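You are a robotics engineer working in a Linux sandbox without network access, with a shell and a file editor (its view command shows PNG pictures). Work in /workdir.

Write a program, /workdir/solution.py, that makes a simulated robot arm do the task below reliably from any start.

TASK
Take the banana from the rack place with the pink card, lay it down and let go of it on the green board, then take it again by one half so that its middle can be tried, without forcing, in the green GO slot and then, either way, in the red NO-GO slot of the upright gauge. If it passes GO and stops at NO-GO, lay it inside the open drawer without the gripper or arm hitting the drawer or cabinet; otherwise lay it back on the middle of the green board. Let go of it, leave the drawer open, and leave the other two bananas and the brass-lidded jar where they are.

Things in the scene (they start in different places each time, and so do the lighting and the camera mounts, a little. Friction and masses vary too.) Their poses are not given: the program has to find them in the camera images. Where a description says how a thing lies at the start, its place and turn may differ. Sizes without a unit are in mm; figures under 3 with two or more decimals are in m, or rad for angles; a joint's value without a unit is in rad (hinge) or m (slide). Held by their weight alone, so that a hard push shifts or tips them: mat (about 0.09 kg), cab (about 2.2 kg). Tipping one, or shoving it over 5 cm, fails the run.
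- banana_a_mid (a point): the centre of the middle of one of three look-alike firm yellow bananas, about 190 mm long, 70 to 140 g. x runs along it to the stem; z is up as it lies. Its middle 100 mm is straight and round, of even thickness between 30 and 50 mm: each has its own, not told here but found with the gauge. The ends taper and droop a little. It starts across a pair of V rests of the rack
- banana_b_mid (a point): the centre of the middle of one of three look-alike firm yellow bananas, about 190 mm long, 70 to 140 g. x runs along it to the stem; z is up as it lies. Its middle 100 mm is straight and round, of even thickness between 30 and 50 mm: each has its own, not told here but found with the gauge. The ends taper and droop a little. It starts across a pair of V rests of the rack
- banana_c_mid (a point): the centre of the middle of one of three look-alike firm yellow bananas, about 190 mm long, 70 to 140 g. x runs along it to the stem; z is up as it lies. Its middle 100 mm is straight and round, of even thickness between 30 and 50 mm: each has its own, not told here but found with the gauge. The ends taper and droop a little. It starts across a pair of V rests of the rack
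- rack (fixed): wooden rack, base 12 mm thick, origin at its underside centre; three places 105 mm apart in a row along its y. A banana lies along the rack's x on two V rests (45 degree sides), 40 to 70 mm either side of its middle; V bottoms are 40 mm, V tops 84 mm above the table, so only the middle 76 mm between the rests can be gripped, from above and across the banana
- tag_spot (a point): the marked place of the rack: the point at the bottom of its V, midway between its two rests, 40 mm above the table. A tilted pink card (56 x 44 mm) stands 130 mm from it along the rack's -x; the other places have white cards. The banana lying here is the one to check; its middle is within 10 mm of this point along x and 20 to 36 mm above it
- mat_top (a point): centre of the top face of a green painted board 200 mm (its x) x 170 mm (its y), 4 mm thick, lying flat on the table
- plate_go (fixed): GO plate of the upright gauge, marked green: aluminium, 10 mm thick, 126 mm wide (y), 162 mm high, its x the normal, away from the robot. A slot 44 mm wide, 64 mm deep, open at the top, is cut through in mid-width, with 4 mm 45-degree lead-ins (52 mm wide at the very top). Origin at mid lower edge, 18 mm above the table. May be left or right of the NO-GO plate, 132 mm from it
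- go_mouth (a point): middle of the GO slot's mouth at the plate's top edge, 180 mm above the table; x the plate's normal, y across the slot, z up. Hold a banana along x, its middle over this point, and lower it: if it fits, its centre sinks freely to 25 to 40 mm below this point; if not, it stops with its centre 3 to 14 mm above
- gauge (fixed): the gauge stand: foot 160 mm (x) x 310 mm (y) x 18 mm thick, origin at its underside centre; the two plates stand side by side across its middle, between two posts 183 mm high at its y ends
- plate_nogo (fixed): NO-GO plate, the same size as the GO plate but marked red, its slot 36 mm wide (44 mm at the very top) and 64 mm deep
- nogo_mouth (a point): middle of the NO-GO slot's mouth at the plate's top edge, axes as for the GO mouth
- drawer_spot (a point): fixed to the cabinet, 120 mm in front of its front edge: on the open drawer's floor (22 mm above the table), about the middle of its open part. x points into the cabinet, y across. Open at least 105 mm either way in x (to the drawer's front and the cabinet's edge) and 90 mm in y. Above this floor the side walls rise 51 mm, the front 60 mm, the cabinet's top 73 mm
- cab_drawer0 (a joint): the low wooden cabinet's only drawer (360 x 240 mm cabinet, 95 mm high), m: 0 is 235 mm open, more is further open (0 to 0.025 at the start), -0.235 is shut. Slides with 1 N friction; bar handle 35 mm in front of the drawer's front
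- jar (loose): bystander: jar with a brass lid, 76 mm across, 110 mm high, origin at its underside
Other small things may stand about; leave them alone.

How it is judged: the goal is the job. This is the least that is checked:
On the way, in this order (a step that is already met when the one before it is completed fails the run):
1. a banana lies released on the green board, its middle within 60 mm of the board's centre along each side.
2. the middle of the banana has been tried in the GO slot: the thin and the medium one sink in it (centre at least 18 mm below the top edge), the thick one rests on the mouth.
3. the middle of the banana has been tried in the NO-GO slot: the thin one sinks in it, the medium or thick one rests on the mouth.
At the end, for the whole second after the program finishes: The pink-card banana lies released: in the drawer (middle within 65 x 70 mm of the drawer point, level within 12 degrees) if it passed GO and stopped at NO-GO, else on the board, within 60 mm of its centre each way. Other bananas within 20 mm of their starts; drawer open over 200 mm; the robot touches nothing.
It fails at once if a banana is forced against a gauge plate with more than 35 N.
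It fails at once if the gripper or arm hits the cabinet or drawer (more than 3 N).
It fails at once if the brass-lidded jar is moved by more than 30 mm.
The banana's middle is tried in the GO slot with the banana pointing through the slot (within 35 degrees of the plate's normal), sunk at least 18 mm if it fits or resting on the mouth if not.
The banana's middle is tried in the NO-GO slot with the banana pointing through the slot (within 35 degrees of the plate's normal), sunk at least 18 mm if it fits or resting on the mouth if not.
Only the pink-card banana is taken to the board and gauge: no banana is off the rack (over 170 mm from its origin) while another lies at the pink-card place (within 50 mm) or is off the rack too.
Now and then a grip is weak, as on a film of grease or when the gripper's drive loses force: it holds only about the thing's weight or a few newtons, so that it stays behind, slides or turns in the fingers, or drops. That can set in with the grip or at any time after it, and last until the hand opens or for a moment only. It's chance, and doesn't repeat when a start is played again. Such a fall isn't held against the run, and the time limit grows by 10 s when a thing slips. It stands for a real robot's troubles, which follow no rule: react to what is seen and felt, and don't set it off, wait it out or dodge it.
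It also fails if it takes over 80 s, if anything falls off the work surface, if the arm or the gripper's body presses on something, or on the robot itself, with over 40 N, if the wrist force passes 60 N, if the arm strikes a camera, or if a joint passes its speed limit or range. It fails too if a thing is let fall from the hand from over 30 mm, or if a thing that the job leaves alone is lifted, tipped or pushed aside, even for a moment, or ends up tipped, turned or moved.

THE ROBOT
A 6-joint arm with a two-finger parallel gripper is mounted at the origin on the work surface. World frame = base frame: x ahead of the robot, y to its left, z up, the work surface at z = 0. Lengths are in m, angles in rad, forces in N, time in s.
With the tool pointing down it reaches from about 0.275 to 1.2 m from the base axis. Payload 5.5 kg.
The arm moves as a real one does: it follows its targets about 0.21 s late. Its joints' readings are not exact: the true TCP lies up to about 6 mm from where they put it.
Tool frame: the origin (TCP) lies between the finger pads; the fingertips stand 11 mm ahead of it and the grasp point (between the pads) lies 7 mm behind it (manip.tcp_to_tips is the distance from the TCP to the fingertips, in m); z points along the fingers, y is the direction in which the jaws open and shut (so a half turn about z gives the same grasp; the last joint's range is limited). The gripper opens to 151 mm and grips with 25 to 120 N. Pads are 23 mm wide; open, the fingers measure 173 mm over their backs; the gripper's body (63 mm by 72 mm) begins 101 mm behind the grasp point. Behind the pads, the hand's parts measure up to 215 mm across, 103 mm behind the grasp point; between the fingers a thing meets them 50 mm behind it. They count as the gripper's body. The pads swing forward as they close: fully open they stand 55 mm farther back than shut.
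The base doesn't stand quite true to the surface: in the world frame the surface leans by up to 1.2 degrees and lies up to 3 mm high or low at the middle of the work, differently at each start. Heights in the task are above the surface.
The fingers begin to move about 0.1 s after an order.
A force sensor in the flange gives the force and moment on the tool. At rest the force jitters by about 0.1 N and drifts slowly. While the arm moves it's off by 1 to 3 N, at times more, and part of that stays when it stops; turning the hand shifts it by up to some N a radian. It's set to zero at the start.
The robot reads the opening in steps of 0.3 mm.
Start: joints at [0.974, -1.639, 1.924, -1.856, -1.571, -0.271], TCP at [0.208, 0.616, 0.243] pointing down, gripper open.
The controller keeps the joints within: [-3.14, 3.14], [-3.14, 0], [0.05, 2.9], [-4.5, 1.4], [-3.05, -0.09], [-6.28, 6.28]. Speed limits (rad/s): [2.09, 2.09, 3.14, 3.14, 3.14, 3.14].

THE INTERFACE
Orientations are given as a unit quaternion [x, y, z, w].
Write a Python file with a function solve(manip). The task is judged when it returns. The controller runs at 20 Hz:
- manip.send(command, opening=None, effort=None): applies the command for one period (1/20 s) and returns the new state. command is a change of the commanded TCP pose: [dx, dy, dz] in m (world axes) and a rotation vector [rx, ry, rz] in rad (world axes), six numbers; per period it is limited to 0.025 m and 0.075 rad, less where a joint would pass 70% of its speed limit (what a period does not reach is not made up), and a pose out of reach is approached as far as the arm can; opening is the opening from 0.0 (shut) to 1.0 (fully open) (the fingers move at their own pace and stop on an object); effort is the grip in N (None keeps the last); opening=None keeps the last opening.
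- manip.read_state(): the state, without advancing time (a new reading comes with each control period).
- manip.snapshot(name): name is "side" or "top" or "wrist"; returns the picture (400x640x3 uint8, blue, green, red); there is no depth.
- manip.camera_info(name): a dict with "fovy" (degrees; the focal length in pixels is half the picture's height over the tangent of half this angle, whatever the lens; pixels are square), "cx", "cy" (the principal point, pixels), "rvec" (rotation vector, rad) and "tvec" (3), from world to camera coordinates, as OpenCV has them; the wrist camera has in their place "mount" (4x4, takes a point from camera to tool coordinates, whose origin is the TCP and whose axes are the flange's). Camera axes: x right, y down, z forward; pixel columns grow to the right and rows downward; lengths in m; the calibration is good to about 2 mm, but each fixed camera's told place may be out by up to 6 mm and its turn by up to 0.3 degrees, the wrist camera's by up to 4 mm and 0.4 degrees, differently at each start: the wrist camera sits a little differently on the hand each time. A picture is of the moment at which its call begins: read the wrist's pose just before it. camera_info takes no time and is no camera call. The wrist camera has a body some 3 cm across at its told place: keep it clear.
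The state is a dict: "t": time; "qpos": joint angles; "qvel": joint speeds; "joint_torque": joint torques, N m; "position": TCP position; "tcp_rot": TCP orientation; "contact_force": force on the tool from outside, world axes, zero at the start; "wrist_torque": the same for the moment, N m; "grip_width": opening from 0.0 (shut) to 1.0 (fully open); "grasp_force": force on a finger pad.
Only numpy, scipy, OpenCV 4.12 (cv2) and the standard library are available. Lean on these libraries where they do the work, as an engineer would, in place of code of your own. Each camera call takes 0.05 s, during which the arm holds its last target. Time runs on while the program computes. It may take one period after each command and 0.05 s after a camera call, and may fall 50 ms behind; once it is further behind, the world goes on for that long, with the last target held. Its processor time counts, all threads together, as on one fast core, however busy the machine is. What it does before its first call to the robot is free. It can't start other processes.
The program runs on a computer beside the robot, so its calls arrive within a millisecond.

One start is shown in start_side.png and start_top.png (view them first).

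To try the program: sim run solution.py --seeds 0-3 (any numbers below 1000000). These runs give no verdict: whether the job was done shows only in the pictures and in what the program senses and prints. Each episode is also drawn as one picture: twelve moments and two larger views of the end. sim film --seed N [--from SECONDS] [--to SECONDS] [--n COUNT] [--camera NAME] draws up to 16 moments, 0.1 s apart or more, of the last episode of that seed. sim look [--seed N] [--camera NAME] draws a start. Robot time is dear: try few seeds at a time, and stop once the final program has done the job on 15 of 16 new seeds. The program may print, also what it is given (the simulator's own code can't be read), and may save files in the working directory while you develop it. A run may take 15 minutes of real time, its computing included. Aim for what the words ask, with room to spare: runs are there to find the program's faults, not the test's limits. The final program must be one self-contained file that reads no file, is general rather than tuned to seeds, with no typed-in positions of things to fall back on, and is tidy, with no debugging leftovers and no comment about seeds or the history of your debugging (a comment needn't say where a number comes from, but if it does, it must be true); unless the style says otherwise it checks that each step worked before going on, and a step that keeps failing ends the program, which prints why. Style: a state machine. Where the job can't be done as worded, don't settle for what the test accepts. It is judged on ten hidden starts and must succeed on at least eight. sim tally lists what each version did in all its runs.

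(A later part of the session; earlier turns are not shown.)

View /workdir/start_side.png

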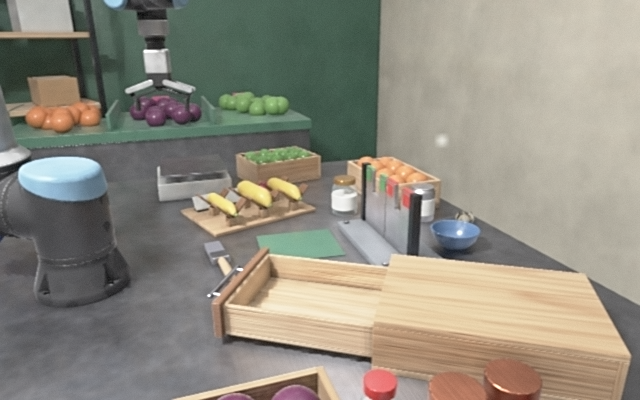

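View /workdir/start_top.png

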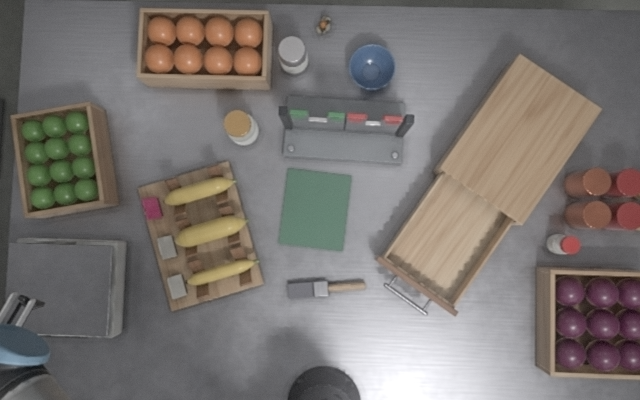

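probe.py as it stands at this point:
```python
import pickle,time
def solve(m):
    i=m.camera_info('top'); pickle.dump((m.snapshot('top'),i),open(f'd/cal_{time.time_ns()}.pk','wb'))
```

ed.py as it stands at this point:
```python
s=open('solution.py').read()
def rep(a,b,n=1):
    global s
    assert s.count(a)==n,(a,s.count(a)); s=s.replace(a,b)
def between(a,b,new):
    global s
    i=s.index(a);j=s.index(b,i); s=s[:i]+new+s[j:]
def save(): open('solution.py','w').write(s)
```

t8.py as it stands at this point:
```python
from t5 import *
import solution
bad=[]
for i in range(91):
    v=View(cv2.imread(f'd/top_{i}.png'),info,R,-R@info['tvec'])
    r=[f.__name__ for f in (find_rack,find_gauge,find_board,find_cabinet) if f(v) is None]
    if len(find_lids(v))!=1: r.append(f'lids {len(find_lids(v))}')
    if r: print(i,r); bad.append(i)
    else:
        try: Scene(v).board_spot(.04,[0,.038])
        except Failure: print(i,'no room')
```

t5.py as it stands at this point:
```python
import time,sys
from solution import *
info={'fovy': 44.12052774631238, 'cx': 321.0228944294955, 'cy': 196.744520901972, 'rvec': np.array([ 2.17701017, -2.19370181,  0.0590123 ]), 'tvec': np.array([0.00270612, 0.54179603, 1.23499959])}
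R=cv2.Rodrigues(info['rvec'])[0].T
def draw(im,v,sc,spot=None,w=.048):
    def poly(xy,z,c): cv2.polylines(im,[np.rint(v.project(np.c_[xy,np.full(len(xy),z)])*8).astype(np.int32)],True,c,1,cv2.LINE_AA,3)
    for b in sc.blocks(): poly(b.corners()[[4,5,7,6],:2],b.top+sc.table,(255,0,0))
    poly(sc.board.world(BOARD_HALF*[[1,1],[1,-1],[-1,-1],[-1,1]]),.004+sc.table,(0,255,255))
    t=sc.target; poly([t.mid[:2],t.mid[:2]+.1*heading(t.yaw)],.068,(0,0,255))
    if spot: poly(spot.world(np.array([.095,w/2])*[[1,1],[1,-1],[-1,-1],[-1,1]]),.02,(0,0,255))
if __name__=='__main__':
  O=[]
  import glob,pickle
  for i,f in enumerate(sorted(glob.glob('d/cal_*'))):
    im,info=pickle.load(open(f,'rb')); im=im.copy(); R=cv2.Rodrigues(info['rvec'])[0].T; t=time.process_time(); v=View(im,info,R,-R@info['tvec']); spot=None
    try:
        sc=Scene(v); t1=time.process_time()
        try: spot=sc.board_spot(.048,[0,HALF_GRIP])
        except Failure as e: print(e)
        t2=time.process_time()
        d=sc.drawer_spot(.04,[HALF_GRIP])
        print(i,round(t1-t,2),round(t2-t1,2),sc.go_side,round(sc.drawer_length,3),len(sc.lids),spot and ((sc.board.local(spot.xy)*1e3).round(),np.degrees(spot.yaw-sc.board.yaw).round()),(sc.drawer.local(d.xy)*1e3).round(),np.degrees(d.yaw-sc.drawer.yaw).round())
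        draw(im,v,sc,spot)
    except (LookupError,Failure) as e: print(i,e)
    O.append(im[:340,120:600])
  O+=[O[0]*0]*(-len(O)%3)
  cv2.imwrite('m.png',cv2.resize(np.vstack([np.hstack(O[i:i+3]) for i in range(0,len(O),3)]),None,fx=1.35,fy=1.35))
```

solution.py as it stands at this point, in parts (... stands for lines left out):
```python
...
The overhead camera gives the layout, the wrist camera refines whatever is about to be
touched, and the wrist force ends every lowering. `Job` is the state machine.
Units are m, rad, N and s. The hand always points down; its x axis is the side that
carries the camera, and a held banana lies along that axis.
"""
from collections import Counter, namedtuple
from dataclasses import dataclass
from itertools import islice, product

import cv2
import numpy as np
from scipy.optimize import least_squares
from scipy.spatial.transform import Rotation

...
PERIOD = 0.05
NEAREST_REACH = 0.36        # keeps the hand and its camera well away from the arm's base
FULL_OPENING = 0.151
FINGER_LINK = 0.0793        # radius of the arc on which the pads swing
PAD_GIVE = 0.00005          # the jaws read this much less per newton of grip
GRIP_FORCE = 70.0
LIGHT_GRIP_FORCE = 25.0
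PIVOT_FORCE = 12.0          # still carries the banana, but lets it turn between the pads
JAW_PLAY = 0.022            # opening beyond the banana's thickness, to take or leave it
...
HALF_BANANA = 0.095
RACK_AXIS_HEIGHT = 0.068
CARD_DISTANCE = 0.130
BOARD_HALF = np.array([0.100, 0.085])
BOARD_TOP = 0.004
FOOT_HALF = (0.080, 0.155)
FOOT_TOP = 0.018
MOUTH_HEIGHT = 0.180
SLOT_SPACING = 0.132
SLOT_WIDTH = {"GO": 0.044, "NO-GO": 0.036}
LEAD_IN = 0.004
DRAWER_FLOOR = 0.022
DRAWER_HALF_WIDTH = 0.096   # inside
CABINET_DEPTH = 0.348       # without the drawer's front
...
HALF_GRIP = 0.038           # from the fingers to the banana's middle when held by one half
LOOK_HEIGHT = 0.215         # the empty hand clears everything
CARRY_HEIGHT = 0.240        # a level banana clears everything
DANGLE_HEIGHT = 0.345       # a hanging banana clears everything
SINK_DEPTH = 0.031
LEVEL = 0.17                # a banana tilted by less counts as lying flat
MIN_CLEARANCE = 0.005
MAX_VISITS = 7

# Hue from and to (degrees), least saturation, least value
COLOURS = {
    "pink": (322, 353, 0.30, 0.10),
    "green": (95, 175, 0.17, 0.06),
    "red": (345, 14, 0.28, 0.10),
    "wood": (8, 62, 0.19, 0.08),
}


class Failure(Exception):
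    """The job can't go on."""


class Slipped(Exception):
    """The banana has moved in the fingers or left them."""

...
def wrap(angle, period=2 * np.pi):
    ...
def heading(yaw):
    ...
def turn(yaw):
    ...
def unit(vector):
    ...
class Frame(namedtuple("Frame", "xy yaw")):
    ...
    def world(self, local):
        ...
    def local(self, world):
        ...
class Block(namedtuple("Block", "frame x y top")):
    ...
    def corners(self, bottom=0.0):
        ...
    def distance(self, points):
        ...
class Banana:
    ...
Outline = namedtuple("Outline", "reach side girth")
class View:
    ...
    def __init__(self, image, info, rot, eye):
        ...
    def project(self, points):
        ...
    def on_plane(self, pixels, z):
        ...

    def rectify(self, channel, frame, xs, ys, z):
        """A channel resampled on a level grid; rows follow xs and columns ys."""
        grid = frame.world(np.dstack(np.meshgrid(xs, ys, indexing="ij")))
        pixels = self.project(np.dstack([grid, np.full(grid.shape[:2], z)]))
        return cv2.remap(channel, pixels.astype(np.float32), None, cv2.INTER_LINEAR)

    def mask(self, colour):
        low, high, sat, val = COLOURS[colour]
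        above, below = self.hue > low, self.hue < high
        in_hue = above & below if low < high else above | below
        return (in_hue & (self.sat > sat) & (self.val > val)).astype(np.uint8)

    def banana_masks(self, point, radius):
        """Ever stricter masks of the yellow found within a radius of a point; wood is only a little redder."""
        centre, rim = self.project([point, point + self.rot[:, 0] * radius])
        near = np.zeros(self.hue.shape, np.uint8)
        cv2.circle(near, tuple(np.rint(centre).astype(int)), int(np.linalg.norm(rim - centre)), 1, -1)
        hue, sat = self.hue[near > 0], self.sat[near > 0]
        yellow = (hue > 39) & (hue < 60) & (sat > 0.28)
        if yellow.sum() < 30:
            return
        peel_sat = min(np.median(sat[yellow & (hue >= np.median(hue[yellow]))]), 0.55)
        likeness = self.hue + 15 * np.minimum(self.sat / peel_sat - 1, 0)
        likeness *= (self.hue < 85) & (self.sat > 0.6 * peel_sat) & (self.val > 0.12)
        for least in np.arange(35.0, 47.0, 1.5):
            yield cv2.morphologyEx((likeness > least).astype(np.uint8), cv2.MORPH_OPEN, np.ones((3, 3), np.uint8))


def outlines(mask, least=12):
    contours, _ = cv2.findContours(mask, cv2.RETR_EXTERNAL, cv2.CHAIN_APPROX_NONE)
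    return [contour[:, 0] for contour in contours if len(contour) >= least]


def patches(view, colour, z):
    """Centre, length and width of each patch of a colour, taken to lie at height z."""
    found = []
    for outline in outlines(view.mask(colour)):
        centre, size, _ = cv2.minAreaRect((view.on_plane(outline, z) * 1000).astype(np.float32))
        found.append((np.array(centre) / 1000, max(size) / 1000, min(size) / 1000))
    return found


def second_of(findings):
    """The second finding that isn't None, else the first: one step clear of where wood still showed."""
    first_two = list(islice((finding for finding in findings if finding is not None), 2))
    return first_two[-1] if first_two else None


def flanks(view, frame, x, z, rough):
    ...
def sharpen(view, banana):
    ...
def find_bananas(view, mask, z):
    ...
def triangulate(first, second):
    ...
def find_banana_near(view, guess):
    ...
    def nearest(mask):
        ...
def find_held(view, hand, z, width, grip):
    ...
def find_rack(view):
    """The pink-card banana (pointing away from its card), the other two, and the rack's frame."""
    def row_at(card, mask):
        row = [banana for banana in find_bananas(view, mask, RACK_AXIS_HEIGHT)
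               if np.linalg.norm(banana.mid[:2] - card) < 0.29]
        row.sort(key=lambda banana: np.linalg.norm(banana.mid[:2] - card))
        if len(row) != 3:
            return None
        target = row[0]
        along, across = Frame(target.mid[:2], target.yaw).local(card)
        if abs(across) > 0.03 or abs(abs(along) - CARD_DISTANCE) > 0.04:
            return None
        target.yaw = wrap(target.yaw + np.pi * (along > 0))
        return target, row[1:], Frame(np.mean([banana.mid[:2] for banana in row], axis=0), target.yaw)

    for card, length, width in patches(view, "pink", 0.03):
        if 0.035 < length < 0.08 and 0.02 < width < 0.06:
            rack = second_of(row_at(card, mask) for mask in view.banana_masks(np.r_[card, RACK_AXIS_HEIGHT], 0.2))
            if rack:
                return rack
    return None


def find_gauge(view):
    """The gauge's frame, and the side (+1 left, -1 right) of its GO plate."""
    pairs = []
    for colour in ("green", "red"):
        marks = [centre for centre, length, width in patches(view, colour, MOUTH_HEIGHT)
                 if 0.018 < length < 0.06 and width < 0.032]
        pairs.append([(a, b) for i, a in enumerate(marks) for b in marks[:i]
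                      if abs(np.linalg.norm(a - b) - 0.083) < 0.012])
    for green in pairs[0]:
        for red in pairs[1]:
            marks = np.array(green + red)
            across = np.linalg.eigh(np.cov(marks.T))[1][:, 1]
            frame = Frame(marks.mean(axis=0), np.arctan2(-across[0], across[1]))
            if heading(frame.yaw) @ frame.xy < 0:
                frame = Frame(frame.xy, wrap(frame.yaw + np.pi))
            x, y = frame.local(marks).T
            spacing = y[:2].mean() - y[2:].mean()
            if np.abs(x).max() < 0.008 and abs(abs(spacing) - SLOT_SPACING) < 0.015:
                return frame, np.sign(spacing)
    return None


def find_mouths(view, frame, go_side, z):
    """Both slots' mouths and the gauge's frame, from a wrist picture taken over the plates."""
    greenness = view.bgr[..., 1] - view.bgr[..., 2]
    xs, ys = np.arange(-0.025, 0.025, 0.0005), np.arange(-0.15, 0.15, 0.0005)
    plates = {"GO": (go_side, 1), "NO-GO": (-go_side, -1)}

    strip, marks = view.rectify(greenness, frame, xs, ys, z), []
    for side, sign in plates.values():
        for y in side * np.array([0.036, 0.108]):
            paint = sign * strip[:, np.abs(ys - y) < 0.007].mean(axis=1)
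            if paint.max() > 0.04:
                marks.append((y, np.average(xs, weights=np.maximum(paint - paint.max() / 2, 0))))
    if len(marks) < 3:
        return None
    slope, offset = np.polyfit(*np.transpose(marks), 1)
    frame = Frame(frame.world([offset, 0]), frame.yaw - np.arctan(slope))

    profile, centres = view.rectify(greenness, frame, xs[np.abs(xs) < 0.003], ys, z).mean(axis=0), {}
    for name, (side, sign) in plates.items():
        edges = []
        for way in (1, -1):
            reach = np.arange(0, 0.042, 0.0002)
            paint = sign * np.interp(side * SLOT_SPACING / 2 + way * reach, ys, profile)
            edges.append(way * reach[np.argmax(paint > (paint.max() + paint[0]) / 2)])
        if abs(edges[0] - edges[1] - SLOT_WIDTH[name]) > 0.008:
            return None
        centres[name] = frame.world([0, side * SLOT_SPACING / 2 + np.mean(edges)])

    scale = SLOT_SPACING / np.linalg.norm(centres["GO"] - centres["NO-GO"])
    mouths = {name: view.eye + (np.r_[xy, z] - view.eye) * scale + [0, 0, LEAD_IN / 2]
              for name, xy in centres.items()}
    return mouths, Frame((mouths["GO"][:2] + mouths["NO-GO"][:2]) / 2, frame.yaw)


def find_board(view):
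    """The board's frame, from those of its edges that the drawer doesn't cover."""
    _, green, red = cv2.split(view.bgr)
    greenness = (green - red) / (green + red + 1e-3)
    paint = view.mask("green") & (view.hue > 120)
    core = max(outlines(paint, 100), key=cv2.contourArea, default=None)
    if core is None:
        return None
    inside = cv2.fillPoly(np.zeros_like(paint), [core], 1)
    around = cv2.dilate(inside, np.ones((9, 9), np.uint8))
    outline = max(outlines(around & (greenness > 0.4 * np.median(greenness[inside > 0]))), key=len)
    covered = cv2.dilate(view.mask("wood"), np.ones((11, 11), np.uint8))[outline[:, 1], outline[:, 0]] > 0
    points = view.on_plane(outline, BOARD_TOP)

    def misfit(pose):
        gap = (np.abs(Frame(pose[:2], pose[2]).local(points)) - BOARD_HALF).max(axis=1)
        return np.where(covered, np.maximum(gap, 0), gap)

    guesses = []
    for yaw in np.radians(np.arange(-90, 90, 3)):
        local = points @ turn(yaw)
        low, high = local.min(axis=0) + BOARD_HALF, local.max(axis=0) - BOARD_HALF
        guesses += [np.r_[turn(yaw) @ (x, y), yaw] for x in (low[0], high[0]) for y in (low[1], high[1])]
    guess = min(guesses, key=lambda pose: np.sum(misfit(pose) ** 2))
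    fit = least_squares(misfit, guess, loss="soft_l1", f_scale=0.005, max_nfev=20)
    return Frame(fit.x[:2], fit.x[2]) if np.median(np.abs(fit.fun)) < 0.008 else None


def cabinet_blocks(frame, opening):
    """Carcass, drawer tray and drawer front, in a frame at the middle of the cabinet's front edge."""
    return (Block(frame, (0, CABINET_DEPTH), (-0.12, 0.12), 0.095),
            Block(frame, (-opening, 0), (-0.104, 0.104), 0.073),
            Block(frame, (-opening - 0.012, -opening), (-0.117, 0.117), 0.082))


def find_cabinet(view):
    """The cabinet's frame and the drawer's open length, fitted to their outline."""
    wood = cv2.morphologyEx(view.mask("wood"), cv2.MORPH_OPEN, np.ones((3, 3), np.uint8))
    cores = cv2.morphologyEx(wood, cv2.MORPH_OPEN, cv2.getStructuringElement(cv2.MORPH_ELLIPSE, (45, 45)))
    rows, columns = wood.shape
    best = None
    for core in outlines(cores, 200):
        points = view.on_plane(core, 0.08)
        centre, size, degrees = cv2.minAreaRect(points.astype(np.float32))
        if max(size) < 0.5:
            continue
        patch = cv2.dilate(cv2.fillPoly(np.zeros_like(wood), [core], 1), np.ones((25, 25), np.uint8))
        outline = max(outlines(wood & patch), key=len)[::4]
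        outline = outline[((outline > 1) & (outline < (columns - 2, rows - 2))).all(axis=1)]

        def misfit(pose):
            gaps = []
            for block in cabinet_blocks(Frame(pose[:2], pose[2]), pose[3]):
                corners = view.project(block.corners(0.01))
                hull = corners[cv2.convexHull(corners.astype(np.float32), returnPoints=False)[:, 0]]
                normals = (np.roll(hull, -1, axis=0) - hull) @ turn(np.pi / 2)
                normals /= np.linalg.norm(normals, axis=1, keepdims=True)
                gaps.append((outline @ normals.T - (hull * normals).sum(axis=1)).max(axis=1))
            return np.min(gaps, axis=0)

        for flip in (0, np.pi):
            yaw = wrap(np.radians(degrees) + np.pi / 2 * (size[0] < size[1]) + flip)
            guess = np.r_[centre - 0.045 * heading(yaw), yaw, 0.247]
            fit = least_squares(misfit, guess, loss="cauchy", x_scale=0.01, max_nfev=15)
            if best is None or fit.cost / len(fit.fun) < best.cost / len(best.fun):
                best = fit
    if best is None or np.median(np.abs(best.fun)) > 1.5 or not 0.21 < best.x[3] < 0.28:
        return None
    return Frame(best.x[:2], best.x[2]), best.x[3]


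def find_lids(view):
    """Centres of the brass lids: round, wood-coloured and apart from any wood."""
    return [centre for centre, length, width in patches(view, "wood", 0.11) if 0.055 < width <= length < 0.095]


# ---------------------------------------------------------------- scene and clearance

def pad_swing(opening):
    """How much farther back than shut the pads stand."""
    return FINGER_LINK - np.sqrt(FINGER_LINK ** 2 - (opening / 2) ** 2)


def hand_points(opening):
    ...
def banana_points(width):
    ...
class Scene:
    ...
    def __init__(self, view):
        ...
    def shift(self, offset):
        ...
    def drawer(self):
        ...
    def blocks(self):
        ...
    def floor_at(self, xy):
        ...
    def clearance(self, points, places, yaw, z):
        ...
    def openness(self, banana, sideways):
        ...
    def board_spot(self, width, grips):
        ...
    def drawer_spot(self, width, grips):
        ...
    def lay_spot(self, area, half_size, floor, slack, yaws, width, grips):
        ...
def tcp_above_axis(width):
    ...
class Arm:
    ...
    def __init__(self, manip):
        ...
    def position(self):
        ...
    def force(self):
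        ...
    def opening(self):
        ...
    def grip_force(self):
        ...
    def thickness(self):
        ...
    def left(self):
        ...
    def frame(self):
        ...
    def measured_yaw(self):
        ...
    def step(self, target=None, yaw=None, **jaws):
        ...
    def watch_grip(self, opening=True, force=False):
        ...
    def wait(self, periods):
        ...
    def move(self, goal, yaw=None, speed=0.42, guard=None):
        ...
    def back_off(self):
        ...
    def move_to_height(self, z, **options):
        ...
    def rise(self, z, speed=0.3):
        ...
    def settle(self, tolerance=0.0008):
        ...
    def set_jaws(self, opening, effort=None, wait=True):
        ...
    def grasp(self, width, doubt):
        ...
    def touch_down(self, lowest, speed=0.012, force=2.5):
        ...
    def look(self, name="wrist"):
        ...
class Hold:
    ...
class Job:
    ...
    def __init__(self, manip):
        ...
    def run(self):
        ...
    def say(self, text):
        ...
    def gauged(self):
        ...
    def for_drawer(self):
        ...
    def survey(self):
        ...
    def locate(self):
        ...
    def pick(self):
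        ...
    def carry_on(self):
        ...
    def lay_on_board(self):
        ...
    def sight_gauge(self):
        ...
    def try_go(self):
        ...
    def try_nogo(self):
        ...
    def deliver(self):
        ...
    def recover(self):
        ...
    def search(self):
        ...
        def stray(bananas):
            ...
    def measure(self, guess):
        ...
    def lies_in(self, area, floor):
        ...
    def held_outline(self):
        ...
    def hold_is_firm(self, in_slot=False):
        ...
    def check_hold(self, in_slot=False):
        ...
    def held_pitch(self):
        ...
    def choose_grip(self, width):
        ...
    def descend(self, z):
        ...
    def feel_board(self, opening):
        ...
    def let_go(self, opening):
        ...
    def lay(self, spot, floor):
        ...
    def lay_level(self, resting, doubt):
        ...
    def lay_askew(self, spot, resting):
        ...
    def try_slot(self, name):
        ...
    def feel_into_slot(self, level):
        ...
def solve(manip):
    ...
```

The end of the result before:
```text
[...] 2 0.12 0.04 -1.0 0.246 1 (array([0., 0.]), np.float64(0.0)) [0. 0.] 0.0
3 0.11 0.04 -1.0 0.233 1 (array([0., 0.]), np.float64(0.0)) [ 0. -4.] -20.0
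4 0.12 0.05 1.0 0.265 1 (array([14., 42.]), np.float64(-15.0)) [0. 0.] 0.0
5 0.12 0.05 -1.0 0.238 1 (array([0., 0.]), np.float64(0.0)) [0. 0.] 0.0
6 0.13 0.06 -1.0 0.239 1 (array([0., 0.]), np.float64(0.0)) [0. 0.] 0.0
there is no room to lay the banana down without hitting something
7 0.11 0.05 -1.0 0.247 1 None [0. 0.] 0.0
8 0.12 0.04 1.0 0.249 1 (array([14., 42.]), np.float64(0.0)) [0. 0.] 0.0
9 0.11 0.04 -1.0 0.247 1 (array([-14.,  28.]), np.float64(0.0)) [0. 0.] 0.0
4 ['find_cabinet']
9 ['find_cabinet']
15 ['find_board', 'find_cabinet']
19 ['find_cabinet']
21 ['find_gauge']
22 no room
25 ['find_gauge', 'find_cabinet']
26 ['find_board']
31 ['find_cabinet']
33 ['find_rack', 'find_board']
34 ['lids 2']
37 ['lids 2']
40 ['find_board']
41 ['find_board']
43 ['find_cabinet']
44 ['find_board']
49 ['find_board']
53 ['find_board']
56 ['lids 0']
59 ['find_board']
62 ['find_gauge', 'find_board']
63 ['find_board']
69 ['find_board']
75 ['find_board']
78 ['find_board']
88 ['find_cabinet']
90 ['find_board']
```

```bash
cd /workdir; cat > t9.py <<'E'
from t5 import *
O=[]
for i in map(int,sys.argv[1:]):
    im=cv2.imread(f'd/top_{i}.png'); v=View(im,info,R,-R@info['tvec'])
    m=np.dstack([v.mask('wood')*150,v.mask('green')*255,(v.mask('red')|v.mask('pink'))*255]).astype(np.uint8)
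    im=im.copy(); cv2.putText(im,str(i),(110,20),0,.7,(0,0,255),2)
    O.append(np.hstack([im[:340,100:580],m[:340,100:580]]))
O+=[O[0]*0]*(len(O)%2)
cv2.imwrite('m.png',np.vstack([np.hstack(O[i:i+2]) for i in range(0,len(O),2)]))
E
python3 t9.py 15 21 25 26 33 40 56 62 31 43
```

View /workdir/m.png

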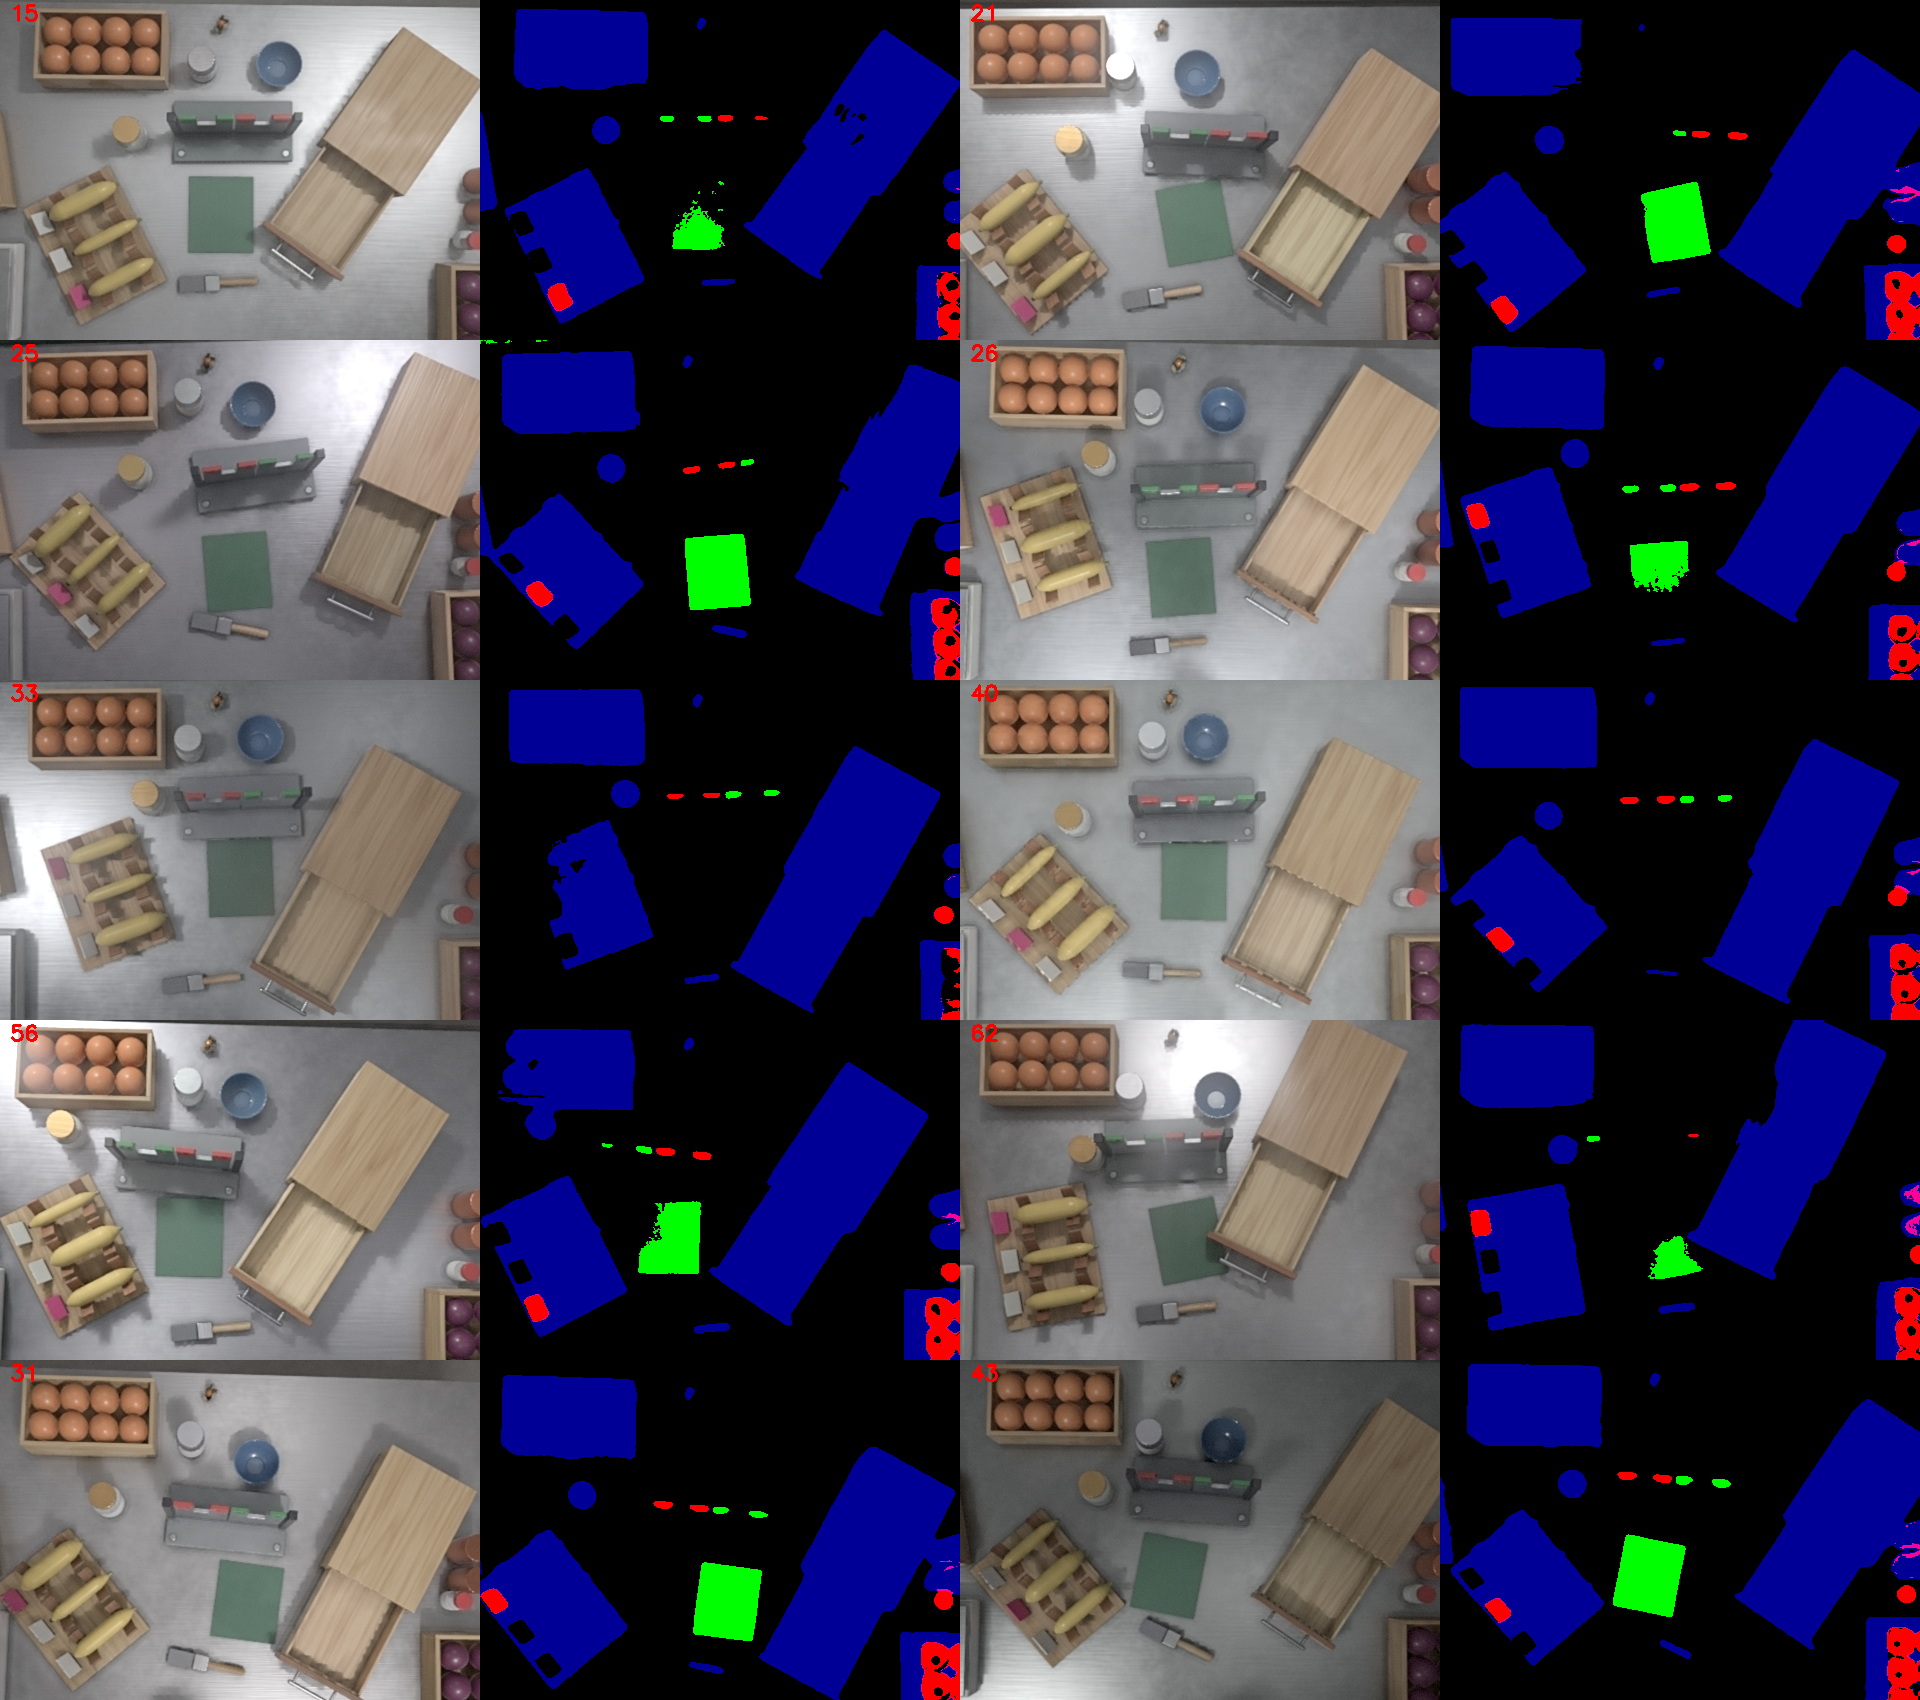

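```bash
cd /workdir; sim run probe.py --seeds 15,19,21,25,26,31,33,40,43,56,62,88,41,44,49,53 | grep -c ran
python3 - <<'E'
from ed import *
between("# Hue from and to","class Failure",'''# Hue from and to (degrees), and the least saturations to try in turn, since glare washes colours out
COLOURS = {
    "pink": (322, 358, (0.30, 0.22, 0.15)),
    "red": (345, 14, (0.28, 0.20, 0.14, 0.10)),
    "green": (95, 175, (0.18, 0.13, 0.09, 0.06)),
    "board": (120, 175, (0.09, 0.06, 0.14)),
    "wood": (8, 62, (0.16, 0.11, 0.22)),
}


''')
between("    def mask(self, colour):","    def banana_masks",'''    def masks(self, colour):
        """A mask of a colour for each of its least saturations."""
        low, high, saturations = COLOURS[colour]
        above, below = self.hue > low, self.hue < high
        in_hue = (above & below if low < high else above | below) & (self.val > 0.07)
        for least in saturations:
            yield opened(in_hue & (self.sat > least), 3)

''')
rep("yield cv2.morphologyEx((likeness > least).astype(np.uint8), cv2.MORPH_OPEN, np.ones((3, 3), np.uint8))","yield opened(likeness > least, 3)")
rep("(hue < 60) & (sat > 0.28)","(hue < 60) & (sat > 0.24)")
rep('''def outlines(''','''def opened(mask, size):
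    return cv2.morphologyEx(mask.astype(np.uint8), cv2.MORPH_OPEN, np.ones((size, size), np.uint8))


def grown(mask, size):
    return cv2.dilate(mask, np.ones((size, size), np.uint8))


def filled(outline, like):
    return cv2.fillPoly(np.zeros_like(like), [outline], 1)


def outlines(''')
between("def patches(","def second_of",'''def patches(view, masks, z):
    """Centre, length and width of each patch in the masks, taken to lie at height z."""
    for mask in masks:
        for outline in outlines(mask):
            centre, size, _ = cv2.minAreaRect((view.on_plane(outline, z) * 1000).astype(np.float32))
            yield np.array(centre) / 1000, max(size) / 1000, min(size) / 1000


''')
rep('''    for card, length, width in patches(view, "pink", 0.03):
        if 0.035 < length < 0.08 and 0.02 < width < 0.06:''','''    for card, length, width in patches(view, view.masks("pink"), 0.03):
        if 0.035 < length < 0.08 and 0.02 < width < 0.06:''')
between("def find_gauge(","def find_mouths",'''def find_gauge(view):
    """The gauge's frame, and the side (+1 left, -1 right) of its GO plate."""
    pairs = []
    for colour in ("green", "red"):
        marks = []
        for centre, length, width in patches(view, view.masks(colour), MOUTH_HEIGHT):
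            if 0.025 < length < 0.06 and width < 0.032 and all(np.linalg.norm(centre - mark) > 0.01 for mark in marks):
                marks.append(centre)
        pairs.append([(a, b) for a, b in combinations(marks, 2) if abs(np.linalg.norm(a - b) - 0.083) < 0.012])
    for green, red in product(*pairs):
        marks = np.array(green + red)
        across = np.linalg.eigh(np.cov(marks.T))[1][:, 1]
        frame = Frame(marks.mean(axis=0), np.arctan2(-across[0], across[1]))
        if heading(frame.yaw) @ frame.xy < 0:
            frame = Frame(frame.xy, wrap(frame.yaw + np.pi))
        x, y = frame.local(marks).T
        spacing = y[:2].mean() - y[2:].mean()
        if np.abs(x).max() < 0.008 and abs(abs(spacing) - SLOT_SPACING) < 0.015:
            return frame, np.sign(spacing)
    return None


''')
rep("import islice, product","import combinations, islice, product")
between("def find_board(","def cabinet_blocks",'''def fit_board(points, covered):
    """The board's frame from its outline, which lies inside the board's edge where it is `covered`."""
    def misfit(pose):
        gap = (np.abs(Frame(pose[:2], pose[2]).local(points)) - BOARD_HALF).max(axis=1)
        return np.where(covered, np.maximum(gap, 0), gap)

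    guesses = []
    for yaw in np.radians(np.arange(-90, 90, 3)):
        local = points @ turn(yaw)
        low, high = local.min(axis=0) + BOARD_HALF, local.max(axis=0) - BOARD_HALF
        guesses += [np.r_[turn(yaw) @ (x, y), yaw] for x in (low[0], high[0]) for y in (low[1], high[1])]
    guess = min(guesses, key=lambda pose: np.sum(misfit(pose) ** 2))
    fit = least_squares(misfit, guess, loss="soft_l1", f_scale=0.005, max_nfev=20)
    if covered.mean() > 0.75 or np.percentile(np.abs(fit.fun[~covered]), 80) > 0.007:
        return None
    return Frame(fit.x[:2], fit.x[2])


def find_board(view):
    """The board's frame, from those of its edges that the drawer doesn't cover."""
    _, green, red = cv2.split(view.bgr)
    greenness = (green - red) / (green + red + 1e-3)
    near_wood = grown(next(view.masks("wood")), 11)
    for paint in view.masks("board"):
        for core in sorted(outlines(paint, 120), key=cv2.contourArea, reverse=True)[:3]:
            inside = filled(core, paint)
            sharp = opened(grown(inside, 9) & (greenness > 0.4 * np.median(greenness[inside > 0])), 3)
            outline = max(outlines(sharp), key=len, default=core)
            board = fit_board(view.on_plane(outline, BOARD_TOP), near_wood[outline[:, 1], outline[:, 0]] > 0)
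            if board:
                return board
    return None


''')
between("def find_cabinet(","# ---------------------------------------------------------------- scene",'''def fit_cabinet(view, outline, centre, yaw):
    """Fit the cabinet's place, turn and open length to its outline in pixels, from a rough centre and turn."""
    def misfit(pose):
        gaps = []
        for block in cabinet_blocks(Frame(pose[:2], pose[2]), pose[3]):
            corners = view.project(block.corners(0.01))
            hull = corners[cv2.convexHull(corners.astype(np.float32), returnPoints=False)[:, 0]]
            normals = (np.roll(hull, -1, axis=0) - hull) @ turn(np.pi / 2)
            normals /= np.linalg.norm(normals, axis=1, keepdims=True)
            gaps.append((outline @ normals.T - (hull * normals).sum(axis=1)).max(axis=1))
        return np.min(gaps, axis=0)

    guess = np.r_[centre - 0.045 * heading(yaw), yaw, 0.247]
    return least_squares(misfit, guess, loss="cauchy", f_scale=1.5, x_scale=0.01, max_nfev=25)


def find_cabinet(view):
    """The cabinet's frame and the drawer's open length."""
    for wood in view.masks("wood"):
        rows, columns = wood.shape
        for core in outlines(opened(wood & (view.hue > 21), 25), 200):
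            centre, size, degrees = cv2.minAreaRect(view.on_plane(core, 0.08).astype(np.float32))
            if max(size) < 0.5:
                continue
            outline = max(outlines(wood & grown(filled(core, wood), 35)), key=len)[::4]
            outline = outline[((outline > 1) & (outline < (columns - 2, rows - 2))).all(axis=1)]
            yaw = np.radians(degrees) + np.pi / 2 * (size[0] < size[1])
            fit = min((fit_cabinet(view, outline, centre, wrap(yaw + flip)) for flip in (0, np.pi)),
                      key=lambda fit: fit.cost)
            if np.median(np.abs(fit.fun)) < 1.8 and 0.215 < fit.x[3] < 0.28:
                return Frame(fit.x[:2], fit.x[2]), fit.x[3]
    return None


def find_lids(view):
    """Centres of the brass lids: round, wood-coloured and apart from any wood."""
    return [centre for centre, length, width in patches(view, [next(view.masks("wood"))], 0.11)
            if 0.055 < width <= length < 0.095]


''')
save()
E
python3 t8.py; sed -i 's/O+=\[O\[0\]\*0\]\*(-len(O)%3)/O=O[10:]/; s/O\[i:i+3\]) for i in range(0,len(O),3)\]),None,fx=1.35,fy=1.35/O[i:i+4]) for i in range(0,len(O),4)]),None,fx=1,fy=1/' t5.py; python3 t5.py
```

View /workdir/m.png

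```text
16
22 no room
37 ['lids 2']
49 no room
56 ['lids 0']
0 0.11 0.04 -1.0 0.241 1 (array([ 0., 14.]), np.float64(0.0)) [0. 0.] 0.0
1 0.15 0.05 -1.0 0.267 1 (array([-28.,  42.]), np.float64(-30.0)) [0. 0.] 0.0
2 0.1 0.04 -1.0 0.235 1 (array([0., 0.]), np.float64(0.0)) [0. 0.] 0.0
3 0.11 0.04 -1.0 0.236 1 (array([0., 0.]), np.float64(0.0)) [0. 0.] 0.0
4 0.12 0.06 1.0 0.253 1 (array([ 0., 42.]), np.float64(0.0)) [0. 0.] 0.0
5 0.11 0.05 -1.0 0.24 1 (array([0., 0.]), np.float64(0.0)) [0. 0.] 0.0
6 0.09 0.05 -1.0 0.241 1 (array([0., 0.]), np.float64(0.0)) [0. 0.] 0.0
there is no room to lay the banana down without hitting something
7 0.11 0.05 -1.0 0.25 1 None [0. 0.] 0.0
8 0.1 0.05 1.0 0.252 1 (array([14., 42.]), np.float64(0.0)) [0. 0.] 0.0
9 0.11 0.04 -1.0 0.249 1 (array([-14.,  28.]), np.float64(0.0)) [0. 0.] 0.0
10 0.11 0.03 -1.0 0.245 1 (array([0., 0.]), np.float64(0.0)) [0. 0.] 0.0
11 0.12 0.05 1.0 0.262 1 (array([0., 0.]), np.float64(0.0)) [0. 0.] 0.0
12 0.11 0.05 1.0 0.234 1 (array([0., 0.]), np.float64(0.0)) [-0. -4.] -20.0
13 0.14 0.05 1.0 0.232 1 (array([0., 0.]), np.float64(0.0)) [-0.  4.] 20.0
14 0.14 0.05 1.0 0.248 1 (array([0., 0.]), np.float64(0.0)) [0. 0.] 0.0
15 0.11 0.06 1.0 0.247 1 (array([0., 0.]), np.float64(0.0)) [0. 0.] 0.0
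16 0.09 0.04 -1.0 0.241 1 (array([-14.,   0.]), np.float64(0.0)) [0. 0.] 0.0
17 0.09 0.04 -1.0 0.243 1 (array([0., 0.]), np.float64(0.0)) [0. 0.] 0.0
18 0.11 0.06 1.0 0.257 1 (array([-14.,  14.]), np.float64(0.0)) [0. 0.] 0.0
19 0.1 0.05 -1.0 0.247 1 (array([-14.,  -0.]), np.float64(0.0)) [0. 0.] 0.0
20 0.15 0.05 -1.0 0.264 1 (array([-14.,  42.]), np.float64(-15.0)) [0. 0.] 0.0
21 0.12 0.05 1.0 0.269 1 (array([0., 0.]), np.float64(0.0)) [0. 0.] 0.0
22 0.11 0.04 1.0 0.263 1 (array([-28.,  28.]), np.float64(-30.0)) [0. 0.] 0.0
23 0.11 0.04 -1.0 0.25 1 (array([0., 0.]), np.float64(0.0)) [0. 0.] 0.0
24 0.1 0.05 -1.0 0.242 1 (array([14., 42.]), np.float64(-15.0)) [0. 0.] 0.0
25 0.11 0.04 -1.0 0.237 2 (array([0., 0.]), np.float64(0.0)) [0. 0.] 0.0
```

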